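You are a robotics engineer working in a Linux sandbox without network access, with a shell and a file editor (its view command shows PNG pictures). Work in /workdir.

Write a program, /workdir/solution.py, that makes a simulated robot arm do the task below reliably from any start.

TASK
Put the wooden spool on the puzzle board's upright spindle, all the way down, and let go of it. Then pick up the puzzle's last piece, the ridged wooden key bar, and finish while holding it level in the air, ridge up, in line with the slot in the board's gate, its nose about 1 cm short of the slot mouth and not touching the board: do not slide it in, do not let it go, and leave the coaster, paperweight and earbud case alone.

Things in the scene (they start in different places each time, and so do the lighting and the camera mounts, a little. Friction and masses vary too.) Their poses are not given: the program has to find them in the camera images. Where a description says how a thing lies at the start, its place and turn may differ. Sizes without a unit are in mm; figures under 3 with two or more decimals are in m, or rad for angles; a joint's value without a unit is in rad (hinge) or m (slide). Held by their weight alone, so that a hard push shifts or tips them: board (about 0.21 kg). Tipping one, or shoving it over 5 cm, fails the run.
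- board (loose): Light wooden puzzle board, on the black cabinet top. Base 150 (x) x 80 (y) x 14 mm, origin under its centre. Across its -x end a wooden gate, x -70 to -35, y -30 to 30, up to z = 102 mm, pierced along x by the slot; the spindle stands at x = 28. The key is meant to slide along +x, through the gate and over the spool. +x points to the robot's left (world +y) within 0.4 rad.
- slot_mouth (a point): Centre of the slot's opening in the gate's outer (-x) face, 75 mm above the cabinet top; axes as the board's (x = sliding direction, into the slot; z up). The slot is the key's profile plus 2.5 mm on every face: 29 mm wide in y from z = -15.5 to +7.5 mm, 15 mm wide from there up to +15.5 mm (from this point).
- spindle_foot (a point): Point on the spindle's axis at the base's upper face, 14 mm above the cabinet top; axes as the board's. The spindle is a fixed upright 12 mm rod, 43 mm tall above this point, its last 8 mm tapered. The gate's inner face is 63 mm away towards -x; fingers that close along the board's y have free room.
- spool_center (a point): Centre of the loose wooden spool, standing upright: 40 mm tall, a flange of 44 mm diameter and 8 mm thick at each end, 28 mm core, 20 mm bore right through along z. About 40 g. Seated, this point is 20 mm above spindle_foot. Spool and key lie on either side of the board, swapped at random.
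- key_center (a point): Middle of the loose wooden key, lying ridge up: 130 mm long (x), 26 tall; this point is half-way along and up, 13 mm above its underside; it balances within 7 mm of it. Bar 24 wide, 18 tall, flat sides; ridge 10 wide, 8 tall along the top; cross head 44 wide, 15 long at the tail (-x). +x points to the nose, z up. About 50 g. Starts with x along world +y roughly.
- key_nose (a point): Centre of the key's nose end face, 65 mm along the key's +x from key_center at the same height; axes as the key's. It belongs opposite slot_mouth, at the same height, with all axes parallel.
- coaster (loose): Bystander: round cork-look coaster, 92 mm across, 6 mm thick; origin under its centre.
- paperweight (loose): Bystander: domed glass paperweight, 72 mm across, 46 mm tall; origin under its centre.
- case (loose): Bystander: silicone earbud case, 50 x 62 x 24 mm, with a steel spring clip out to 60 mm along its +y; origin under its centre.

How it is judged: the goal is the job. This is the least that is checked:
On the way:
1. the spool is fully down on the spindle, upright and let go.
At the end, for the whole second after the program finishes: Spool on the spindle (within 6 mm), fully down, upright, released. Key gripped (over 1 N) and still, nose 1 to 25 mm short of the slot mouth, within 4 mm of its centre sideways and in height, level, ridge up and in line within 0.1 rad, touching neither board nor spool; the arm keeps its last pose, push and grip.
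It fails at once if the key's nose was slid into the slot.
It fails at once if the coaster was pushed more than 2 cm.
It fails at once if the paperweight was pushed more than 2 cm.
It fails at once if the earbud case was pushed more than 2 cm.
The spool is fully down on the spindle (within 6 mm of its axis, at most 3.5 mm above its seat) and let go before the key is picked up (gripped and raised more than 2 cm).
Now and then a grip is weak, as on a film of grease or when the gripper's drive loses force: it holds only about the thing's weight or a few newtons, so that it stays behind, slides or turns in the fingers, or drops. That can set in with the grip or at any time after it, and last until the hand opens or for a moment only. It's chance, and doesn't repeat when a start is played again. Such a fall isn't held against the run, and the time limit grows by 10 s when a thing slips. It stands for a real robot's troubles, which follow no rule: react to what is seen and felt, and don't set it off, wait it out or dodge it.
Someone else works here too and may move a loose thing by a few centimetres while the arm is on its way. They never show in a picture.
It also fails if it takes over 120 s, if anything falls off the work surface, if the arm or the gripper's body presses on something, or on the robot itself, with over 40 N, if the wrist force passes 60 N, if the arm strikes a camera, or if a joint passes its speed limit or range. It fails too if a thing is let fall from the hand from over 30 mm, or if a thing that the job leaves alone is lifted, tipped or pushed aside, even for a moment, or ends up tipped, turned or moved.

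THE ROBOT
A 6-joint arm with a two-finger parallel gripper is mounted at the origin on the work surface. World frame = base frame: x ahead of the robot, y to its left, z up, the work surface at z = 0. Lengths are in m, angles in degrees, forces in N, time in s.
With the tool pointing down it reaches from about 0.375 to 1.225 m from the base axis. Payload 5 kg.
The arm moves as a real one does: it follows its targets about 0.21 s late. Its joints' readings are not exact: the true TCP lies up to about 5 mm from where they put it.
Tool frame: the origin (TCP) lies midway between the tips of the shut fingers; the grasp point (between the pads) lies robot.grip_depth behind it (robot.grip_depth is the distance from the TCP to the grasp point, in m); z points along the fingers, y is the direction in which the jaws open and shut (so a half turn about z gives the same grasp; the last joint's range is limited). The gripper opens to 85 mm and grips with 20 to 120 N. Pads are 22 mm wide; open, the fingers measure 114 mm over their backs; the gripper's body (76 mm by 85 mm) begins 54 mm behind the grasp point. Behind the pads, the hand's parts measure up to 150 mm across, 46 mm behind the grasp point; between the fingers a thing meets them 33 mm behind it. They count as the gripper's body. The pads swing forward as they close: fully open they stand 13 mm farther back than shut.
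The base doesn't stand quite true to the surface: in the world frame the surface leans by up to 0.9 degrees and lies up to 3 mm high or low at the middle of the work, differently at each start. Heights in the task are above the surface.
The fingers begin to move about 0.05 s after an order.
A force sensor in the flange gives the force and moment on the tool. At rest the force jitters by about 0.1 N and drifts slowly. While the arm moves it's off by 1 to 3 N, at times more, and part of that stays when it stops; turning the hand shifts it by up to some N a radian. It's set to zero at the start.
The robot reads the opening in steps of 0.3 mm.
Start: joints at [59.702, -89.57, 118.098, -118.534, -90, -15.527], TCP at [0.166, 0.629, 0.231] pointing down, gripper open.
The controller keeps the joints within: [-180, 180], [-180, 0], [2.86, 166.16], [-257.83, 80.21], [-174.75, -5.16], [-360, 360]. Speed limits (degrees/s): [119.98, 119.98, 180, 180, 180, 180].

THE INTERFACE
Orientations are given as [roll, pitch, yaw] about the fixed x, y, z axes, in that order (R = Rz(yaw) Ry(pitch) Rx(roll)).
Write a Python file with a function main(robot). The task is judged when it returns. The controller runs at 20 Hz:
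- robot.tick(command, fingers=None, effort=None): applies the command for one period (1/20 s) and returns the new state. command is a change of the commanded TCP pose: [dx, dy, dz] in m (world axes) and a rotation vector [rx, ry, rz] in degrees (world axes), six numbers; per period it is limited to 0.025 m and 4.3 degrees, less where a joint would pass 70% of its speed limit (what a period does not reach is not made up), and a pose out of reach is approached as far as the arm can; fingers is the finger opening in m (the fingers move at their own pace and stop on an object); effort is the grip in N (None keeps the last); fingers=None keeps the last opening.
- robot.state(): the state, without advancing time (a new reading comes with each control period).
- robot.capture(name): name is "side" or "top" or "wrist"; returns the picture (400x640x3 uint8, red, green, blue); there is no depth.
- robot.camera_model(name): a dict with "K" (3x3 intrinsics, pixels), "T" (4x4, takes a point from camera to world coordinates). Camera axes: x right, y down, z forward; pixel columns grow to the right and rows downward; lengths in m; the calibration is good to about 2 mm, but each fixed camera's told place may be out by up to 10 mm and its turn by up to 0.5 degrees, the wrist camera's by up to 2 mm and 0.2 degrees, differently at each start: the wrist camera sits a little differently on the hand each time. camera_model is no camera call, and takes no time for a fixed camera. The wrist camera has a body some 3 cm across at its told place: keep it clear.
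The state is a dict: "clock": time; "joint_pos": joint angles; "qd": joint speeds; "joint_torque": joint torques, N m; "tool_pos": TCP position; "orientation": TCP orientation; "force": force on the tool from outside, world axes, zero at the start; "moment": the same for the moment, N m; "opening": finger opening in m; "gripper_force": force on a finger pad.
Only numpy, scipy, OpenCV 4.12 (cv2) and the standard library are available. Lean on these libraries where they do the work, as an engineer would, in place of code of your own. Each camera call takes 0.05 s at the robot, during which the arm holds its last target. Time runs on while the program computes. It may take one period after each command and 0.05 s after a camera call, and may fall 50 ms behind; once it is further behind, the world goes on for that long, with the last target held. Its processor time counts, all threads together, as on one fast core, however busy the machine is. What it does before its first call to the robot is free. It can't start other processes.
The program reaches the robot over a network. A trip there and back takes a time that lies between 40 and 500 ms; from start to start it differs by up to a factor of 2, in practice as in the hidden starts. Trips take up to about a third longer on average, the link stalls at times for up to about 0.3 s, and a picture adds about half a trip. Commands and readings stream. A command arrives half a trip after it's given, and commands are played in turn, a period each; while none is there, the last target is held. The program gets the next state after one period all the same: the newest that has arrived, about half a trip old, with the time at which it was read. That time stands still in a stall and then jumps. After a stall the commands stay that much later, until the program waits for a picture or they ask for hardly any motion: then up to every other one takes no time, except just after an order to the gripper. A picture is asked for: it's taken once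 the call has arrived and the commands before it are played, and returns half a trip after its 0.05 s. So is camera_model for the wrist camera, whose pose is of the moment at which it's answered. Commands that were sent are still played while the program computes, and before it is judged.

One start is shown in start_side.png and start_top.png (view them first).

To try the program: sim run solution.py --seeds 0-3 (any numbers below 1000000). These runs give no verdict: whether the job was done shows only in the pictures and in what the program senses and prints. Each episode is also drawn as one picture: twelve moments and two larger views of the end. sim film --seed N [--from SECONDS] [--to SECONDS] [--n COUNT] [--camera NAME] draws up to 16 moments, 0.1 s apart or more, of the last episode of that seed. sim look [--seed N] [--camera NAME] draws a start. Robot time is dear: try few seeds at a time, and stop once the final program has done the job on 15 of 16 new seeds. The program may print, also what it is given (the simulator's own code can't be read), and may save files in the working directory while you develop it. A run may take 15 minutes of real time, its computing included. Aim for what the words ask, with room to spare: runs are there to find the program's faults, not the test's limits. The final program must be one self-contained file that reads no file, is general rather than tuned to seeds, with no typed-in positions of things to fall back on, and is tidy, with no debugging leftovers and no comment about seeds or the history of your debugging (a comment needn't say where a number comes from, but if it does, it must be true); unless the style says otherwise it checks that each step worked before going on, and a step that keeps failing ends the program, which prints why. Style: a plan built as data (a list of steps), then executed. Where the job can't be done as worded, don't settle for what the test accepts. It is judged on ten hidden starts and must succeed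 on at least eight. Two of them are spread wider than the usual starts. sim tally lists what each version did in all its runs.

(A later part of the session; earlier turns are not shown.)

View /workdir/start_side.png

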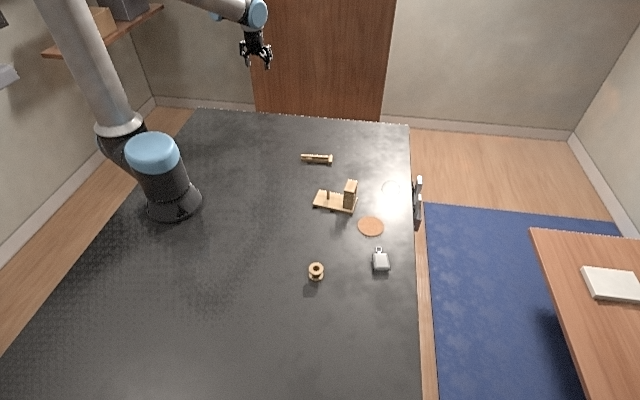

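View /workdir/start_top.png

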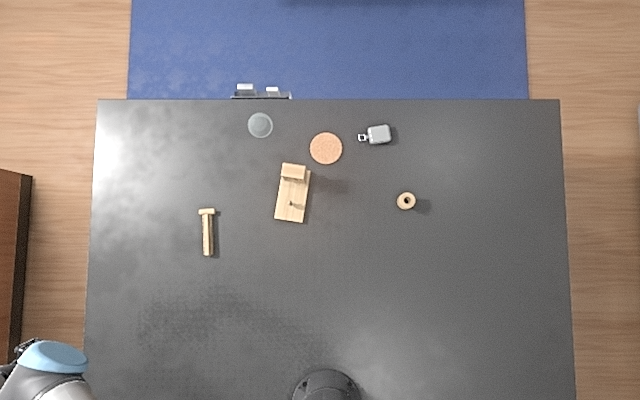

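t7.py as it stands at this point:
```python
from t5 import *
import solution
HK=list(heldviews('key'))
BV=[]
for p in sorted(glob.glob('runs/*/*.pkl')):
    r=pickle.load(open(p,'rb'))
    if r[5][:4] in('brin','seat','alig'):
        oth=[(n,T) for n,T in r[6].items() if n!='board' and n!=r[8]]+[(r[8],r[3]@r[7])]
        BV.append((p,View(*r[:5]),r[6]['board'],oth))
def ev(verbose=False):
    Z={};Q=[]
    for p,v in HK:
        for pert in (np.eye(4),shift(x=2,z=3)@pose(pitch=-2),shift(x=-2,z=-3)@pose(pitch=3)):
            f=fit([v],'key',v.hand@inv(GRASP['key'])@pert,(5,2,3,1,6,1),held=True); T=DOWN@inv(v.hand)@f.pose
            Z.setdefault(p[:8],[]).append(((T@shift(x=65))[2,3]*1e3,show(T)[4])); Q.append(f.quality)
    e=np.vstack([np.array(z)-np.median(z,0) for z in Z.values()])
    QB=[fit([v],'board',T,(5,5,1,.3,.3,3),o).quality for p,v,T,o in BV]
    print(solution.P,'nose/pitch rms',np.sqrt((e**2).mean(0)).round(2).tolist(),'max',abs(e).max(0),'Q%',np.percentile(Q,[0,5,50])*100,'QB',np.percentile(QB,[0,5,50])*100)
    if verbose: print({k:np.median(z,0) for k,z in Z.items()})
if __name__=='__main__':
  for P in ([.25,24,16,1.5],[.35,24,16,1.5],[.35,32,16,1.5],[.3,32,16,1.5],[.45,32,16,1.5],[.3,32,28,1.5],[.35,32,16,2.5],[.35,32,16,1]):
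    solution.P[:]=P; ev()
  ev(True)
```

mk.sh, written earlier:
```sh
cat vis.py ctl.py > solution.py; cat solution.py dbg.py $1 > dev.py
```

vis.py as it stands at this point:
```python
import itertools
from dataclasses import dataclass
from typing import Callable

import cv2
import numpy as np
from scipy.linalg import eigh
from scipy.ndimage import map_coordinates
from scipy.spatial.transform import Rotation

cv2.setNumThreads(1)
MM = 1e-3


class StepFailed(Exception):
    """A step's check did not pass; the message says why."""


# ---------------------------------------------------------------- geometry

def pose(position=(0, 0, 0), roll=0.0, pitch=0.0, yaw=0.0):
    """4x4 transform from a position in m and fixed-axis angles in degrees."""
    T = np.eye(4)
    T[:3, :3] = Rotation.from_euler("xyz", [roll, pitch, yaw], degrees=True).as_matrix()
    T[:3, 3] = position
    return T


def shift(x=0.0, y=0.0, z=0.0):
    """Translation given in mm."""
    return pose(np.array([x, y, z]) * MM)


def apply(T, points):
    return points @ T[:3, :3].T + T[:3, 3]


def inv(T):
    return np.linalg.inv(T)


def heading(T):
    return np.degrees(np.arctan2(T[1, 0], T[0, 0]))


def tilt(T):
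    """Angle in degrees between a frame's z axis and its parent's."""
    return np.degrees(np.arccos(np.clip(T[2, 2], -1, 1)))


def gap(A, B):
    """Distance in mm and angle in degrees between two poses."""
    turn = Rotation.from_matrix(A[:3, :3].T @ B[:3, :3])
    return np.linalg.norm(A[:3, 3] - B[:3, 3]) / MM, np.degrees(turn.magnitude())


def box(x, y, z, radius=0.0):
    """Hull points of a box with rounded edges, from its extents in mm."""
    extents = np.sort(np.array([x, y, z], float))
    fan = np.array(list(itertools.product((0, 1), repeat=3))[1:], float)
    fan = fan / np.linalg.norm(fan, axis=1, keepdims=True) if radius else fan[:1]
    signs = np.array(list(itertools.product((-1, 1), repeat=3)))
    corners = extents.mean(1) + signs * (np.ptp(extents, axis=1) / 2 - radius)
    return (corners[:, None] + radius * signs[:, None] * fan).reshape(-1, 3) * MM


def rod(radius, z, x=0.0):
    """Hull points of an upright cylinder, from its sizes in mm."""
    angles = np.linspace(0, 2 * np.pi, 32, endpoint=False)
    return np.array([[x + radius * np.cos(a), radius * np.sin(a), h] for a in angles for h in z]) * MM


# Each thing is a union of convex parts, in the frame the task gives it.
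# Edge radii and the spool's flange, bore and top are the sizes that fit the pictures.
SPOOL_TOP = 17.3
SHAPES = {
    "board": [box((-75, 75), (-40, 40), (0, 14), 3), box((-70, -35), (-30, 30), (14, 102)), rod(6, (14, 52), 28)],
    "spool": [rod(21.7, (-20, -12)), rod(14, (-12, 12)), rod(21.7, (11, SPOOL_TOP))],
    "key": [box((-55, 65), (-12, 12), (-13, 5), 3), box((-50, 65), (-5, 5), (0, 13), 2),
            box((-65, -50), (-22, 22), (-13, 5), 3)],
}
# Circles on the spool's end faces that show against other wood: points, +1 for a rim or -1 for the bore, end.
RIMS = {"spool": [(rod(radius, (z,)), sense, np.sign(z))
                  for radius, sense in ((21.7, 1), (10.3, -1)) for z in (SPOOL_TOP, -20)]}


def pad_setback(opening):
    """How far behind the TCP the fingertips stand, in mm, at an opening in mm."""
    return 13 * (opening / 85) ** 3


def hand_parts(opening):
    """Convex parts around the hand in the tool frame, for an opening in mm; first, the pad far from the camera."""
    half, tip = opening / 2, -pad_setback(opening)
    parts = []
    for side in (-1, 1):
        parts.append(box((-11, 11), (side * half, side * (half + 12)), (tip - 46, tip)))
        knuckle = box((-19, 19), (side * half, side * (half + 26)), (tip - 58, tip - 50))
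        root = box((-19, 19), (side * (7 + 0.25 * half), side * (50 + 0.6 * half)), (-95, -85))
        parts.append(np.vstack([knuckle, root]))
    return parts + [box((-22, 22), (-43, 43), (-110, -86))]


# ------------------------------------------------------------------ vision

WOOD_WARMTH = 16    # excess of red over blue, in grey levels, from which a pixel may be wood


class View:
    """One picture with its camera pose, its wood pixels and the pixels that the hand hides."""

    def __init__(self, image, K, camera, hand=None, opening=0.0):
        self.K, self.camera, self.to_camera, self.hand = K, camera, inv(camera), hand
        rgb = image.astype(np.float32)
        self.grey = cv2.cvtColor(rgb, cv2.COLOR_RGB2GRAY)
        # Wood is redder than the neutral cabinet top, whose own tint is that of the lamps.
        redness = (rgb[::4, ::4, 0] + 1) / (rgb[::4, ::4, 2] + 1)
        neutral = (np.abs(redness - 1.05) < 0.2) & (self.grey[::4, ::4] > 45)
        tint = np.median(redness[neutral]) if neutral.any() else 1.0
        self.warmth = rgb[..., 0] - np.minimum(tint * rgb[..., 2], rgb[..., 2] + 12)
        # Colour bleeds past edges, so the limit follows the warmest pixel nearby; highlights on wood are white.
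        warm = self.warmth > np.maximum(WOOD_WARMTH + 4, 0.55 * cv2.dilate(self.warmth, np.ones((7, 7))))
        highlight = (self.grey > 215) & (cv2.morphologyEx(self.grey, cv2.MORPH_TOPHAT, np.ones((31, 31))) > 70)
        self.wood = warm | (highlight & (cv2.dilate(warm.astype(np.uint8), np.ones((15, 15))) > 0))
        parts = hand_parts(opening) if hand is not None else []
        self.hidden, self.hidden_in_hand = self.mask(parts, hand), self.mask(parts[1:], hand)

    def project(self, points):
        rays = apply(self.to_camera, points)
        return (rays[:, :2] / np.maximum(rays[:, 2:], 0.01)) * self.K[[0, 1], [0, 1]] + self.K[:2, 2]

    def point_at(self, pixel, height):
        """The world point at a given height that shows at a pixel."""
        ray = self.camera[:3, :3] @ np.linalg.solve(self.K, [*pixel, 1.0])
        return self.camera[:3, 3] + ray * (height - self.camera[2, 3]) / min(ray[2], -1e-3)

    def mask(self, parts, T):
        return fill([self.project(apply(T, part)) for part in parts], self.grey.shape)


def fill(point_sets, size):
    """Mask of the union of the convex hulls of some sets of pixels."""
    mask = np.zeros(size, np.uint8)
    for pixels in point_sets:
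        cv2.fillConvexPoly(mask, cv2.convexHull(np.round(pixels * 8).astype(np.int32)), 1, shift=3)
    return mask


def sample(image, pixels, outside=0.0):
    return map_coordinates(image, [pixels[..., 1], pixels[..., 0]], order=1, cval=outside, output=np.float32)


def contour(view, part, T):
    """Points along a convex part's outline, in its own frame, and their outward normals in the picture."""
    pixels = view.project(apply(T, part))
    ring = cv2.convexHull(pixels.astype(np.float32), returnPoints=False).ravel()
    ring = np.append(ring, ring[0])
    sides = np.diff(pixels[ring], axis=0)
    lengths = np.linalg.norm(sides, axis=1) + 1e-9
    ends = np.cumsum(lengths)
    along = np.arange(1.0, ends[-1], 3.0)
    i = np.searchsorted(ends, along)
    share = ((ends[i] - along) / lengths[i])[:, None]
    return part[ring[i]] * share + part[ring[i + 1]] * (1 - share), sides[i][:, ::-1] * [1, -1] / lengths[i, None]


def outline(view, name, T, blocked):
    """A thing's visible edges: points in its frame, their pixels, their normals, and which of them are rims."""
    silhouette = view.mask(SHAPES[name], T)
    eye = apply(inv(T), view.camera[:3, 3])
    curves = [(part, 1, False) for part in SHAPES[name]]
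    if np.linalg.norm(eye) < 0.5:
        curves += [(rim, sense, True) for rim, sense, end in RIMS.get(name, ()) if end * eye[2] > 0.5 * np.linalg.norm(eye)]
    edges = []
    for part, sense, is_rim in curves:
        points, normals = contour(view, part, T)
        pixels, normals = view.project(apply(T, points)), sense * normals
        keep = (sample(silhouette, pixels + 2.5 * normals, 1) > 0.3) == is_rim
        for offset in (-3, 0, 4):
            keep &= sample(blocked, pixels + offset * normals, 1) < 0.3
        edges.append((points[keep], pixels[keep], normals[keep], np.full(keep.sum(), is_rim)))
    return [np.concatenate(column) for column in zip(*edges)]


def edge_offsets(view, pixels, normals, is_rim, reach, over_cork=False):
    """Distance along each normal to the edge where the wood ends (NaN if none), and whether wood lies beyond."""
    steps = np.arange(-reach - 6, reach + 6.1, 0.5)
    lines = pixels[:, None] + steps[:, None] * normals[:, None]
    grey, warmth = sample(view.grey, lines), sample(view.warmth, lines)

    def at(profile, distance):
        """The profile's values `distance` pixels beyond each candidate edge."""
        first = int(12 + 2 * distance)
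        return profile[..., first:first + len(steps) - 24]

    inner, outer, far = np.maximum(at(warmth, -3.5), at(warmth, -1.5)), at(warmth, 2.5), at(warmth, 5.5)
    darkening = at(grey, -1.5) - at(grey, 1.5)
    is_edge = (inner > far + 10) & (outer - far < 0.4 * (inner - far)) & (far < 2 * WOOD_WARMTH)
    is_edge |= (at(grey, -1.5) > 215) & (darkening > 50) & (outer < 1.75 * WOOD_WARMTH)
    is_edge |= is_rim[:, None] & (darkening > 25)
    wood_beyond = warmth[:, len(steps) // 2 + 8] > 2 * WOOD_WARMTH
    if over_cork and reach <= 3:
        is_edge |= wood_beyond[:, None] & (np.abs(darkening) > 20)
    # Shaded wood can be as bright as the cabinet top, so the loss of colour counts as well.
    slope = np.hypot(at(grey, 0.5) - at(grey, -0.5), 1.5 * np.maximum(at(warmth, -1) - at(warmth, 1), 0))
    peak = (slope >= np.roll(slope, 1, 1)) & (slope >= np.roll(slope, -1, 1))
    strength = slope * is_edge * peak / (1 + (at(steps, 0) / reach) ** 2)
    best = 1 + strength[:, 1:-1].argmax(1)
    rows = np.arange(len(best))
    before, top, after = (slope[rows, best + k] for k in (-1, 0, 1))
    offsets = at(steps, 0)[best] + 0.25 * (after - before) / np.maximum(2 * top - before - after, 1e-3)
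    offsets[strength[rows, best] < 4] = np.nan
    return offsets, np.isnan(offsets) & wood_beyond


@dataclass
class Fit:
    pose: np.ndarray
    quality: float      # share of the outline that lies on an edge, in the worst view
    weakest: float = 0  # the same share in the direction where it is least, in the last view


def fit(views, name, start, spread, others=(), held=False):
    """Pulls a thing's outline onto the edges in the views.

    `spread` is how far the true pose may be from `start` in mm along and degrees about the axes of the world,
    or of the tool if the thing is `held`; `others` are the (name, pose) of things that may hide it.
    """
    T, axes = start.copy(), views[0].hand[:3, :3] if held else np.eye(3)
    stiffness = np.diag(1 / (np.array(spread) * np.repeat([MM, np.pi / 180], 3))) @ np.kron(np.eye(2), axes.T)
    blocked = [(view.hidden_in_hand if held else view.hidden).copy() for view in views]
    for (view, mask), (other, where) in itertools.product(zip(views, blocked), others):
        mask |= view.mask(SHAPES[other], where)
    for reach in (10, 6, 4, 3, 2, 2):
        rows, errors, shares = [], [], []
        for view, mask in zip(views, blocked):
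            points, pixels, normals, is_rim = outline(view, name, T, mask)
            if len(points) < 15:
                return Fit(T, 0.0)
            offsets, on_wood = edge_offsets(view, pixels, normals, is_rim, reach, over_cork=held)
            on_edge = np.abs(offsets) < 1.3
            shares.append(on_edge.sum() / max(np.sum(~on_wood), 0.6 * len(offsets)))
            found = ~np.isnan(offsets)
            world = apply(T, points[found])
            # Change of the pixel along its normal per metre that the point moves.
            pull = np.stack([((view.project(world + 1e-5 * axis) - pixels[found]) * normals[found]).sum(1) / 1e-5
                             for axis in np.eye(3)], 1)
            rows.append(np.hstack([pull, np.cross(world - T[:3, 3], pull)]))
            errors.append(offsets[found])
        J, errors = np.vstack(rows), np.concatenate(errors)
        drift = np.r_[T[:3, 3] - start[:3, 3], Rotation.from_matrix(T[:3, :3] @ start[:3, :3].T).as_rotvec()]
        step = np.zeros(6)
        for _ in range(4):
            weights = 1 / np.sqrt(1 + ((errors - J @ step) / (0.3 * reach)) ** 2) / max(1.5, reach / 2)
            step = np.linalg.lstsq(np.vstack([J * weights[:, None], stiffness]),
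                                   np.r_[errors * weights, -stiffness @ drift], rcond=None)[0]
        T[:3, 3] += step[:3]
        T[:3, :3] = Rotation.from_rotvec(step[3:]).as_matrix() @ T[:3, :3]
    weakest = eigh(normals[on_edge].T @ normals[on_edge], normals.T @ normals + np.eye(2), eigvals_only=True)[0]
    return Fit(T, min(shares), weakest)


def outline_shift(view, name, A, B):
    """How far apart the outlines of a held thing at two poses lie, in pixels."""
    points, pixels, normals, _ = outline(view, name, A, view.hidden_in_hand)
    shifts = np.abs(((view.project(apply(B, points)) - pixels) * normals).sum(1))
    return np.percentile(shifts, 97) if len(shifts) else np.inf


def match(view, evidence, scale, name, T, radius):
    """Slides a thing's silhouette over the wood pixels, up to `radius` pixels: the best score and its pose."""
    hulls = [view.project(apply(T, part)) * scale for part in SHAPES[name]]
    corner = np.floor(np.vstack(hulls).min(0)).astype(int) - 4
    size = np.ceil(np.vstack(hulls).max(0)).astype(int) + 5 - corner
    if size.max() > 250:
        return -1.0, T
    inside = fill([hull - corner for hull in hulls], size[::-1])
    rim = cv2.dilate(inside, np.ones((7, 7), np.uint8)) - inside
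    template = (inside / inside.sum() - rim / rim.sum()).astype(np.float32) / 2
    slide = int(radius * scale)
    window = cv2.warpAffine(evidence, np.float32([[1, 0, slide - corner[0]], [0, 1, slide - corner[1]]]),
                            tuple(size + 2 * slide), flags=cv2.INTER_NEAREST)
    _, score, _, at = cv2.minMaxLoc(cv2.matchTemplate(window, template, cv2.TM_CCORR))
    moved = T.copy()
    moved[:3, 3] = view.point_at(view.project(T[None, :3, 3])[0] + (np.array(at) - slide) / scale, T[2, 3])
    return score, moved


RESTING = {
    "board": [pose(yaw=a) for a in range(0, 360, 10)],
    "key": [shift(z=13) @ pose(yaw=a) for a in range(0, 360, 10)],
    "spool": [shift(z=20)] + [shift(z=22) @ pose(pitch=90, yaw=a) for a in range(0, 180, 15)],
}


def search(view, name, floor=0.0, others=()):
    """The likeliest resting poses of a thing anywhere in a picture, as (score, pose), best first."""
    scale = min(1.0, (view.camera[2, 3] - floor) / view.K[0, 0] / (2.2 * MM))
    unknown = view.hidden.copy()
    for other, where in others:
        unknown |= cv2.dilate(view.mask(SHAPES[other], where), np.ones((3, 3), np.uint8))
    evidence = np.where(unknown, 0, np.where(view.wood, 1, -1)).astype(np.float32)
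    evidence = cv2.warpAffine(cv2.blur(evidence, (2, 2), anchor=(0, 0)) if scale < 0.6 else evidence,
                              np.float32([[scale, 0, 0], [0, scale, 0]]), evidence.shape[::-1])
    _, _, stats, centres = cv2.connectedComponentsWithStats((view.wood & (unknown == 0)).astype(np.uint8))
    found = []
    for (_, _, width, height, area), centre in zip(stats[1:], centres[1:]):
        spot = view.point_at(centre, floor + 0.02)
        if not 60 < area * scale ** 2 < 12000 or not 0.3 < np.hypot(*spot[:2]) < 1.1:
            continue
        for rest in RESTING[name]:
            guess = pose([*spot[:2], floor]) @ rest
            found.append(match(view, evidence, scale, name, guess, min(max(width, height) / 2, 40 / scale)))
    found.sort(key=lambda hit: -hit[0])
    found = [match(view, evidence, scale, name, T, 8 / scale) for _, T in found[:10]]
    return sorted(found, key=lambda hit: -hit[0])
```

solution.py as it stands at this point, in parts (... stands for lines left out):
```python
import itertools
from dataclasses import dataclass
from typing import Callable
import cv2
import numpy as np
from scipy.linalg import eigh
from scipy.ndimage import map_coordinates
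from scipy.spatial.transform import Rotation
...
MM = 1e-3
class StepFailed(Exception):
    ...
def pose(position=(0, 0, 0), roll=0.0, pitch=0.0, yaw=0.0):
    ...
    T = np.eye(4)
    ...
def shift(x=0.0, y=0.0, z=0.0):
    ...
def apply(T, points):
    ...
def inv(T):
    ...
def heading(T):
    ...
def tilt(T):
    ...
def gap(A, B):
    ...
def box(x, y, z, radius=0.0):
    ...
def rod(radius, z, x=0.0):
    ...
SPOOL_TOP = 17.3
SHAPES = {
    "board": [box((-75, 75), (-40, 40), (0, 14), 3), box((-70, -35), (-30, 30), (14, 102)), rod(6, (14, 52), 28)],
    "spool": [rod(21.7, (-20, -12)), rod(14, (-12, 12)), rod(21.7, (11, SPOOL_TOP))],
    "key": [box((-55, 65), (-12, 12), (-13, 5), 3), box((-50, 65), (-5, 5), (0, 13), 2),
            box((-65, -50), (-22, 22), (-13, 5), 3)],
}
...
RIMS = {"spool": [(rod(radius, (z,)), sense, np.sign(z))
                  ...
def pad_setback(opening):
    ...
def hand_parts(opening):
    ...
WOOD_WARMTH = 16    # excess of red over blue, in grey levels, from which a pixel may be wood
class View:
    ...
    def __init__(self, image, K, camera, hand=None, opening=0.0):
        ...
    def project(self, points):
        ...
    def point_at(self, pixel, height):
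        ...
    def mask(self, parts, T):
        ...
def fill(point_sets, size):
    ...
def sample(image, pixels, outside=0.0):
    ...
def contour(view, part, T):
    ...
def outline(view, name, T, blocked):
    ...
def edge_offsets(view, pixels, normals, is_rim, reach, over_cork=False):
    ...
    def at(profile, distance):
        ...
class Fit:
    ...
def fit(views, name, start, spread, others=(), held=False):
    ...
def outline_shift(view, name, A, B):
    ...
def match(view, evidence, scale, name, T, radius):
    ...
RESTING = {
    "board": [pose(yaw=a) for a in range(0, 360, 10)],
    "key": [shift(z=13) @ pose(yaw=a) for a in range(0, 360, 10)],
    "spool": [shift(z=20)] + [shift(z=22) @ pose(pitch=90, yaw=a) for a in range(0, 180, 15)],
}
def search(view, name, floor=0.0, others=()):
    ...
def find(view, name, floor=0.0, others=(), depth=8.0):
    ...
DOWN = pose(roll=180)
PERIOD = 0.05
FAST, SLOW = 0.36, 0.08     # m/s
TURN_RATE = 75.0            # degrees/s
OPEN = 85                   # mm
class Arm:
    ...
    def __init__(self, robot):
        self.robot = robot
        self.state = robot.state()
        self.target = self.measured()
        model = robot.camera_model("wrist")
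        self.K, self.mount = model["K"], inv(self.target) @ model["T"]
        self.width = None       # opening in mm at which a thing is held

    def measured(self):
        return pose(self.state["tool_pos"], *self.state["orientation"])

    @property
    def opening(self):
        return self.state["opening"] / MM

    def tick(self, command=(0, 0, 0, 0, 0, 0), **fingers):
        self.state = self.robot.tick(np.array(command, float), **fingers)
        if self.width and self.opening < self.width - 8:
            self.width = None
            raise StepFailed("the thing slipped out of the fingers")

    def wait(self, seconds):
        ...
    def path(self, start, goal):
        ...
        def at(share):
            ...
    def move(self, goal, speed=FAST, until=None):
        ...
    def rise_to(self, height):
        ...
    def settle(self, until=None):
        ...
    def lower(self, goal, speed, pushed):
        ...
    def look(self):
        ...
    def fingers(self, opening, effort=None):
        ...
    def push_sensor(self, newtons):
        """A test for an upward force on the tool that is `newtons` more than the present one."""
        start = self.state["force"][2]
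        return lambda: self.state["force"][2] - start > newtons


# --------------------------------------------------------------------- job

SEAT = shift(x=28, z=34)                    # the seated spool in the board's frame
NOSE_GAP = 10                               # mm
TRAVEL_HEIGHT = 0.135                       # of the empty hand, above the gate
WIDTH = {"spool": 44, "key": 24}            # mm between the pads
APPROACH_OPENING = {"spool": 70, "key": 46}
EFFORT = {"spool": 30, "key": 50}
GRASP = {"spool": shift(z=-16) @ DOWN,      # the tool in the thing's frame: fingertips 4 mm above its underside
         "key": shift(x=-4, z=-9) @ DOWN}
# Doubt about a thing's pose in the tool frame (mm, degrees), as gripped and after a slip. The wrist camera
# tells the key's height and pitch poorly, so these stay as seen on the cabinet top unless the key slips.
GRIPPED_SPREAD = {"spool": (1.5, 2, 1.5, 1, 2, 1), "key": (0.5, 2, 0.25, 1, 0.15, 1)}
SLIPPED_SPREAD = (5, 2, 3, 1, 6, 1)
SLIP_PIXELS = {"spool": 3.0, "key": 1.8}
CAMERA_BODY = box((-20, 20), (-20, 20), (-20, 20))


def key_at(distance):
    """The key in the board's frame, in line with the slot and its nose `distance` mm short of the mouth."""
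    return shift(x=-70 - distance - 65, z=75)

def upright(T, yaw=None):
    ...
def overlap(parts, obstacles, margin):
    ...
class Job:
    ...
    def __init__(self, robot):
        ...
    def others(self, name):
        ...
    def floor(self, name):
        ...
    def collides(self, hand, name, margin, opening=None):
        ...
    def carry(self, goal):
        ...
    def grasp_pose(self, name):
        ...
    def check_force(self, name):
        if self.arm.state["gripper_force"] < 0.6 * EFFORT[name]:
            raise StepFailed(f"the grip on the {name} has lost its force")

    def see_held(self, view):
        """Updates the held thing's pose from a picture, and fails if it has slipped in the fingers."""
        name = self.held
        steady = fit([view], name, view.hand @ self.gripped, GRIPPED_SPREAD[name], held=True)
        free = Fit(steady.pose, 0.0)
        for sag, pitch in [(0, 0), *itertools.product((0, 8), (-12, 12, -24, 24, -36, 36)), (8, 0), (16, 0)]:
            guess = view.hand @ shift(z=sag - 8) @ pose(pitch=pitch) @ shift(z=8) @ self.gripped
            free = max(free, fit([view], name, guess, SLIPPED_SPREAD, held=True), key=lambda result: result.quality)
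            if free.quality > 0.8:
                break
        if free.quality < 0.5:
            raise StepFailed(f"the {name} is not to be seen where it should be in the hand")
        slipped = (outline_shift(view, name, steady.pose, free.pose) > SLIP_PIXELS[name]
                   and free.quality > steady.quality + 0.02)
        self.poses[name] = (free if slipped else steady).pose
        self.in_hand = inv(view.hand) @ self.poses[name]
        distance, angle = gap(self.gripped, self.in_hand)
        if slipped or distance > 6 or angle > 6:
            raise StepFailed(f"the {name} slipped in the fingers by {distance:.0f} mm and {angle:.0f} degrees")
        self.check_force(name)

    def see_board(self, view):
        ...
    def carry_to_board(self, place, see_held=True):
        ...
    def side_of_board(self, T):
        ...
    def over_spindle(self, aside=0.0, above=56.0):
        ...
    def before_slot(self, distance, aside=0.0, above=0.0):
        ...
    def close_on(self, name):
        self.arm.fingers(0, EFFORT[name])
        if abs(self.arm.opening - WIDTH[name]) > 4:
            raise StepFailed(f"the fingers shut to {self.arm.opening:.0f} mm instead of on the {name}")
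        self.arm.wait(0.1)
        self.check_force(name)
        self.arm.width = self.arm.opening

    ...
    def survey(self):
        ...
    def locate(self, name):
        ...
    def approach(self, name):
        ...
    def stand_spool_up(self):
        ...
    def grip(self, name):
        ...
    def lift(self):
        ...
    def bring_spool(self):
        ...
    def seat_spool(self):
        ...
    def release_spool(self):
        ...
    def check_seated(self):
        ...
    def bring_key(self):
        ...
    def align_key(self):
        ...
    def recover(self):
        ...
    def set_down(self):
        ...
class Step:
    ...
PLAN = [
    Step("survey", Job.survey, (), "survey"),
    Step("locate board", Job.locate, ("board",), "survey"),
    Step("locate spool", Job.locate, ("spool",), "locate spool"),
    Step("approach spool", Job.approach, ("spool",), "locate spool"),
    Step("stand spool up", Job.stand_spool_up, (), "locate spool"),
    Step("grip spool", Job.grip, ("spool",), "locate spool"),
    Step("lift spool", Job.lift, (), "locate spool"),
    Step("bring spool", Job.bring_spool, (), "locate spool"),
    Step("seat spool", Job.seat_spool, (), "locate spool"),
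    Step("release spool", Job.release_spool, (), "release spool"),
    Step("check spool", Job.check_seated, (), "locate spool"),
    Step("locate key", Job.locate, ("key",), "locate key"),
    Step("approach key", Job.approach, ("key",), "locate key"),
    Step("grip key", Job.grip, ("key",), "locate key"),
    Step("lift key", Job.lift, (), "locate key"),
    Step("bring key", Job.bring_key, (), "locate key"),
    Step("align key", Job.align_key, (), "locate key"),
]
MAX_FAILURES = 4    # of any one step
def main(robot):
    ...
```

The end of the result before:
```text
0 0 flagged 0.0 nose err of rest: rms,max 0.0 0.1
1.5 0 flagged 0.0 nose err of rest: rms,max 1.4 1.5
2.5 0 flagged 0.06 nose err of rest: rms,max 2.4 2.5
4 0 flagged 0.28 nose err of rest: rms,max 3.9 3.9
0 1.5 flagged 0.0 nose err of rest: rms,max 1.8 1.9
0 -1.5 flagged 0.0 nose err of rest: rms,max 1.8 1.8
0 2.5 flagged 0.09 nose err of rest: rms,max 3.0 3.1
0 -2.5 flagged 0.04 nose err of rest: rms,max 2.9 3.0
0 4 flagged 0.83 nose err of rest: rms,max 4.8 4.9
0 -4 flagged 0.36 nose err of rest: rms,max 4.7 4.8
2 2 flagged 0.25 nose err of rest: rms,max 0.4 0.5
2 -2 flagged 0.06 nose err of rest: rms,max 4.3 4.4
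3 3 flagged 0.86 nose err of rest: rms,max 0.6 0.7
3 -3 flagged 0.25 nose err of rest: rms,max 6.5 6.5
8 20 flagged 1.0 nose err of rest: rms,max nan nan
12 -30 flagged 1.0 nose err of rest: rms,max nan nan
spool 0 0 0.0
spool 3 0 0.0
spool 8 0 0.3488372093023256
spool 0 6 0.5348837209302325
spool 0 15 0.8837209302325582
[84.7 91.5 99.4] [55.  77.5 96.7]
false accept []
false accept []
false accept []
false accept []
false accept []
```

```bash
cd /workdir; python3 - <<'E'
s=open('vis.py').read()
def rep(a,b):
    global s
    assert a in s,a
    s=s.replace(a,b)
def between(a,b,new):
    global s
    i=s.index(a); j=s.index(b,i); s=s[:i]+new+s[j:]
between("def outline_shift","def match","")
open('vis.py','w').write(s)
s=open('ctl.py').read()
between("# Doubt about a thing's","CAMERA_BODY =",'''# Doubt about a held thing's pose in the tool frame (mm, degrees), with and without a slip. The wrist camera
# tells the height of the key's nose poorly, so without a slip it counts less than the pose seen before the grip.
SLIPPED_SPREAD = (5, 2, 3, 1, 6, 1)
STEADY_SPREAD = {"spool": (3, 2, 3, 1, 3, 1), "key": (1, 2, 0.6, 1, 0.5, 1)}
# Points of a held thing, and how far (mm) each may seem to move in the plane of the pads before that is a slip.
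SLIP_LIMITS = {"spool": [((0, 0, -20), 4.0), ((0, 0, 20), 4.0)],
               "key": [((-57, 0, 0), 2.0), ((65, 0, 0), 5.5)]}
''')
between("        steady = fit(","        self.check_force(name)\n\n    def see_board",'''        best = Fit(None, -1.0)
        for sag, pitch in [(0, 0), *itertools.product((0, 8), (-12, 12, -24, 24, -36, 36)), (8, 0), (16, 0)]:
            guess = view.hand @ shift(z=sag - 8) @ pose(pitch=pitch) @ shift(z=8) @ self.gripped
            best = max(best, fit([view], name, guess, SLIPPED_SPREAD, held=True), key=lambda result: result.quality)
            if best.quality > 0.8:
                break
        if best.quality < 0.5:
            raise StepFailed(f"the {name} is not to be seen where it should be in the hand")
        self.in_hand = inv(view.hand) @ best.pose
        for point, limit in SLIP_LIMITS[name]:
            moved = np.linalg.norm(((self.in_hand - self.gripped) @ shift(*point))[[0, 2], 3]) / MM
            if moved > limit:
                raise StepFailed(f"the {name} has slipped in the fingers by {moved:.0f} mm")
        self.poses[name] = fit([view], name, view.hand @ self.gripped, STEADY_SPREAD[name], held=True).pose
        self.in_hand = inv(view.hand) @ self.poses[name]
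''')
rep('''if self.arm.state["gripper_force"] < 0.6 * EFFORT[name]:
            raise StepFailed(f"the grip on the {name} has lost its force")''','''if self.arm.least_grip < 0.6 * EFFORT[name]:
            raise StepFailed(f"the grip on the {name} fell to {self.arm.least_grip:.0f} N")''')
rep("""is held

    def measured""","""is held
        self.least_grip = 0.0   # the lowest pad force since then

    def measured""")
rep("""        if self.width and self.opening""","""        self.least_grip = min(self.least_grip, self.state["gripper_force"])
        if self.width and self.opening""")
rep("""        self.arm.wait(0.1)
        self.check_force(name)
""","""        self.arm.wait(0.2)
        self.arm.least_grip = self.arm.state["gripper_force"]
        self.check_force(name)
""")
open('ctl.py','w').write(s)
E
sed -i "s/class A: state=.*/class A: least_grip=50/; /^from t7/,\$d" t9.py; sh mk.sh; python3 t9.py 2>/dev/null
mkdir -p looks; for s in $(seq 100 139); do sim look --seed $s --camera top >/dev/null; mv pics/look_$s.png looks/top_$s.png; done; sim tally | tail -20
```

```text
0 0 flagged 0.0 nose err of rest: rms,max 0.2 0.8
1.5 0 flagged 0.28 nose err of rest: rms,max 1.2 1.6
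2.5 0 flagged 0.99 nose err of rest: rms,max 2.3 2.3
4 0 flagged 1.0 nose err of rest: rms,max nan nan
0 1.5 flagged 0.16 nose err of rest: rms,max 1.6 2.3
0 -1.5 flagged 0.07 nose err of rest: rms,max 1.5 2.0
0 2.5 flagged 0.96 nose err of rest: rms,max 2.6 2.7
0 -2.5 flagged 0.68 nose err of rest: rms,max 2.6 3.0
0 4 flagged 1.0 nose err of rest: rms,max nan nan
0 -4 flagged 1.0 nose err of rest: rms,max nan nan
2 2 flagged 1.0 nose err of rest: rms,max nan nan
2 -2 flagged 0.1 nose err of rest: rms,max 3.7 4.1
3 3 flagged 1.0 nose err of rest: rms,max nan nan
3 -3 flagged 0.78 nose err of rest: rms,max 5.8 5.9
8 20 flagged 1.0 nose err of rest: rms,max nan nan
12 -30 flagged 1.0 nose err of rest: rms,max nan nan
spool 0 0 0.0
spool 3 0 0.0
spool 8 0 1.0
spool 0 6 0.3488372093023256
spool 0 15 0.9069767441860465
version 1, probe.py: 1 runs, on seeds 0; peak wrist force 0 N, highest fall 0 mm, largest shift of a thing to be left alone 0 mm
version 2, probe.py: 2 runs, on seeds 0-1; peak wrist force 2 N, highest fall 0 mm, largest shift of a thing to be left alone 0 mm
version 3, dev.py: 2 runs, on seeds 0-1; peak wrist force 6 N, highest fall 0 mm, largest shift of a thing to be left alone 0 mm
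version 4, dev.py: 1 runs, on seeds 2; peak wrist force 7 N, highest fall 0 mm, largest shift of a thing to be left alone 0 mm
version 5, dev.py: 3 runs, on seeds 3-5; peak wrist force 25 N, highest fall 1 mm, largest shift of a thing to be left alone 0 mm
version 6, dev.py: 8 runs, on seeds 6-13; peak wrist force 44 N, highest fall 1 mm, largest shift of a thing to be left alone 0 mm
The program as it stands hasn't run.
mv: cannot stat 'pics/look_100.png': No such file or directory
mv: cannot stat 'pics/look_101.png': No such file or directory
mv: cannot stat 'pics/look_102.png': No such file or directory
mv: cannot stat 'pics/look_103.png': No such file or directory
mv: cannot stat 'pics/look_104.png': No such file or directory
mv: cannot stat 'pics/look_105.png': No such file or directory
mv: cannot stat 'pics/look_106.png': No such file or directory
mv: cannot stat 'pics/look_107.png': No such file or directory
mv: cannot stat 'pics/look_108.png': No such file or directory
mv: cannot stat 'pics/look_109.png': No such file or directory
mv: cannot stat 'pics/look_110.png': No such file or directory
mv: cannot stat 'pics/look_111.png': No such file or directory
mv: cannot stat 'pics/look_112.png': No such file or directory
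mv: cannot stat 'pics/look_113.png': No such file or directory
mv: cannot stat 'pics/look_114.png': No such file or directory
mv: cannot stat 'pics/look_115.png': No such file or directory
mv: cannot stat 'pics/look_116.png': No such file or directory
mv: cannot stat 'pics/look_117.png': No such file or directory
mv: cannot stat 'pics/look_118.png': No such file or directory
mv: cannot stat 'pics/look_119.png': No such file or directory
mv: cannot stat 'pics/look_120.png': No such file or directory
mv: cannot stat 'pics/look_121.png': No such file or directory
mv: cannot stat 'pics/look_122.png': No such file or directory
mv: cannot stat 'pics/look_123.png': No such file or directory
mv: cannot stat 'pics/look_124.png': No such file or directory
mv: cannot stat 'pics/look_125.png': No such file or directory
mv: cannot stat 'pics/look_126.png': No such file or directory
mv: cannot stat 'pics/look_127.png': No such file or directory
mv: cannot stat 'pics/look_128.png': No such file or directory
mv: cannot stat 'pics/look_129.png': No such file or directory
mv: cannot stat 'pics/look_130.png': No such file or directory
mv: cannot stat 'pics/look_131.png': No such file or directory
mv: cannot stat 'pics/look_132.png': No such file or directory
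mv: cannot stat 'pics/look_133.png': No such file or directory
mv: cannot stat 'pics/look_134.png': No such file or directory
mv: cannot stat 'pics/look_135.png': No such file or directory
mv: cannot stat 'pics/look_136.png': No such file or directory
mv: cannot stat 'pics/look_137.png': No such file or directory
mv: cannot stat 'pics/look_138.png': No such file or directory
mv: cannot stat 'pics/look_139.png': No such file or directory
```

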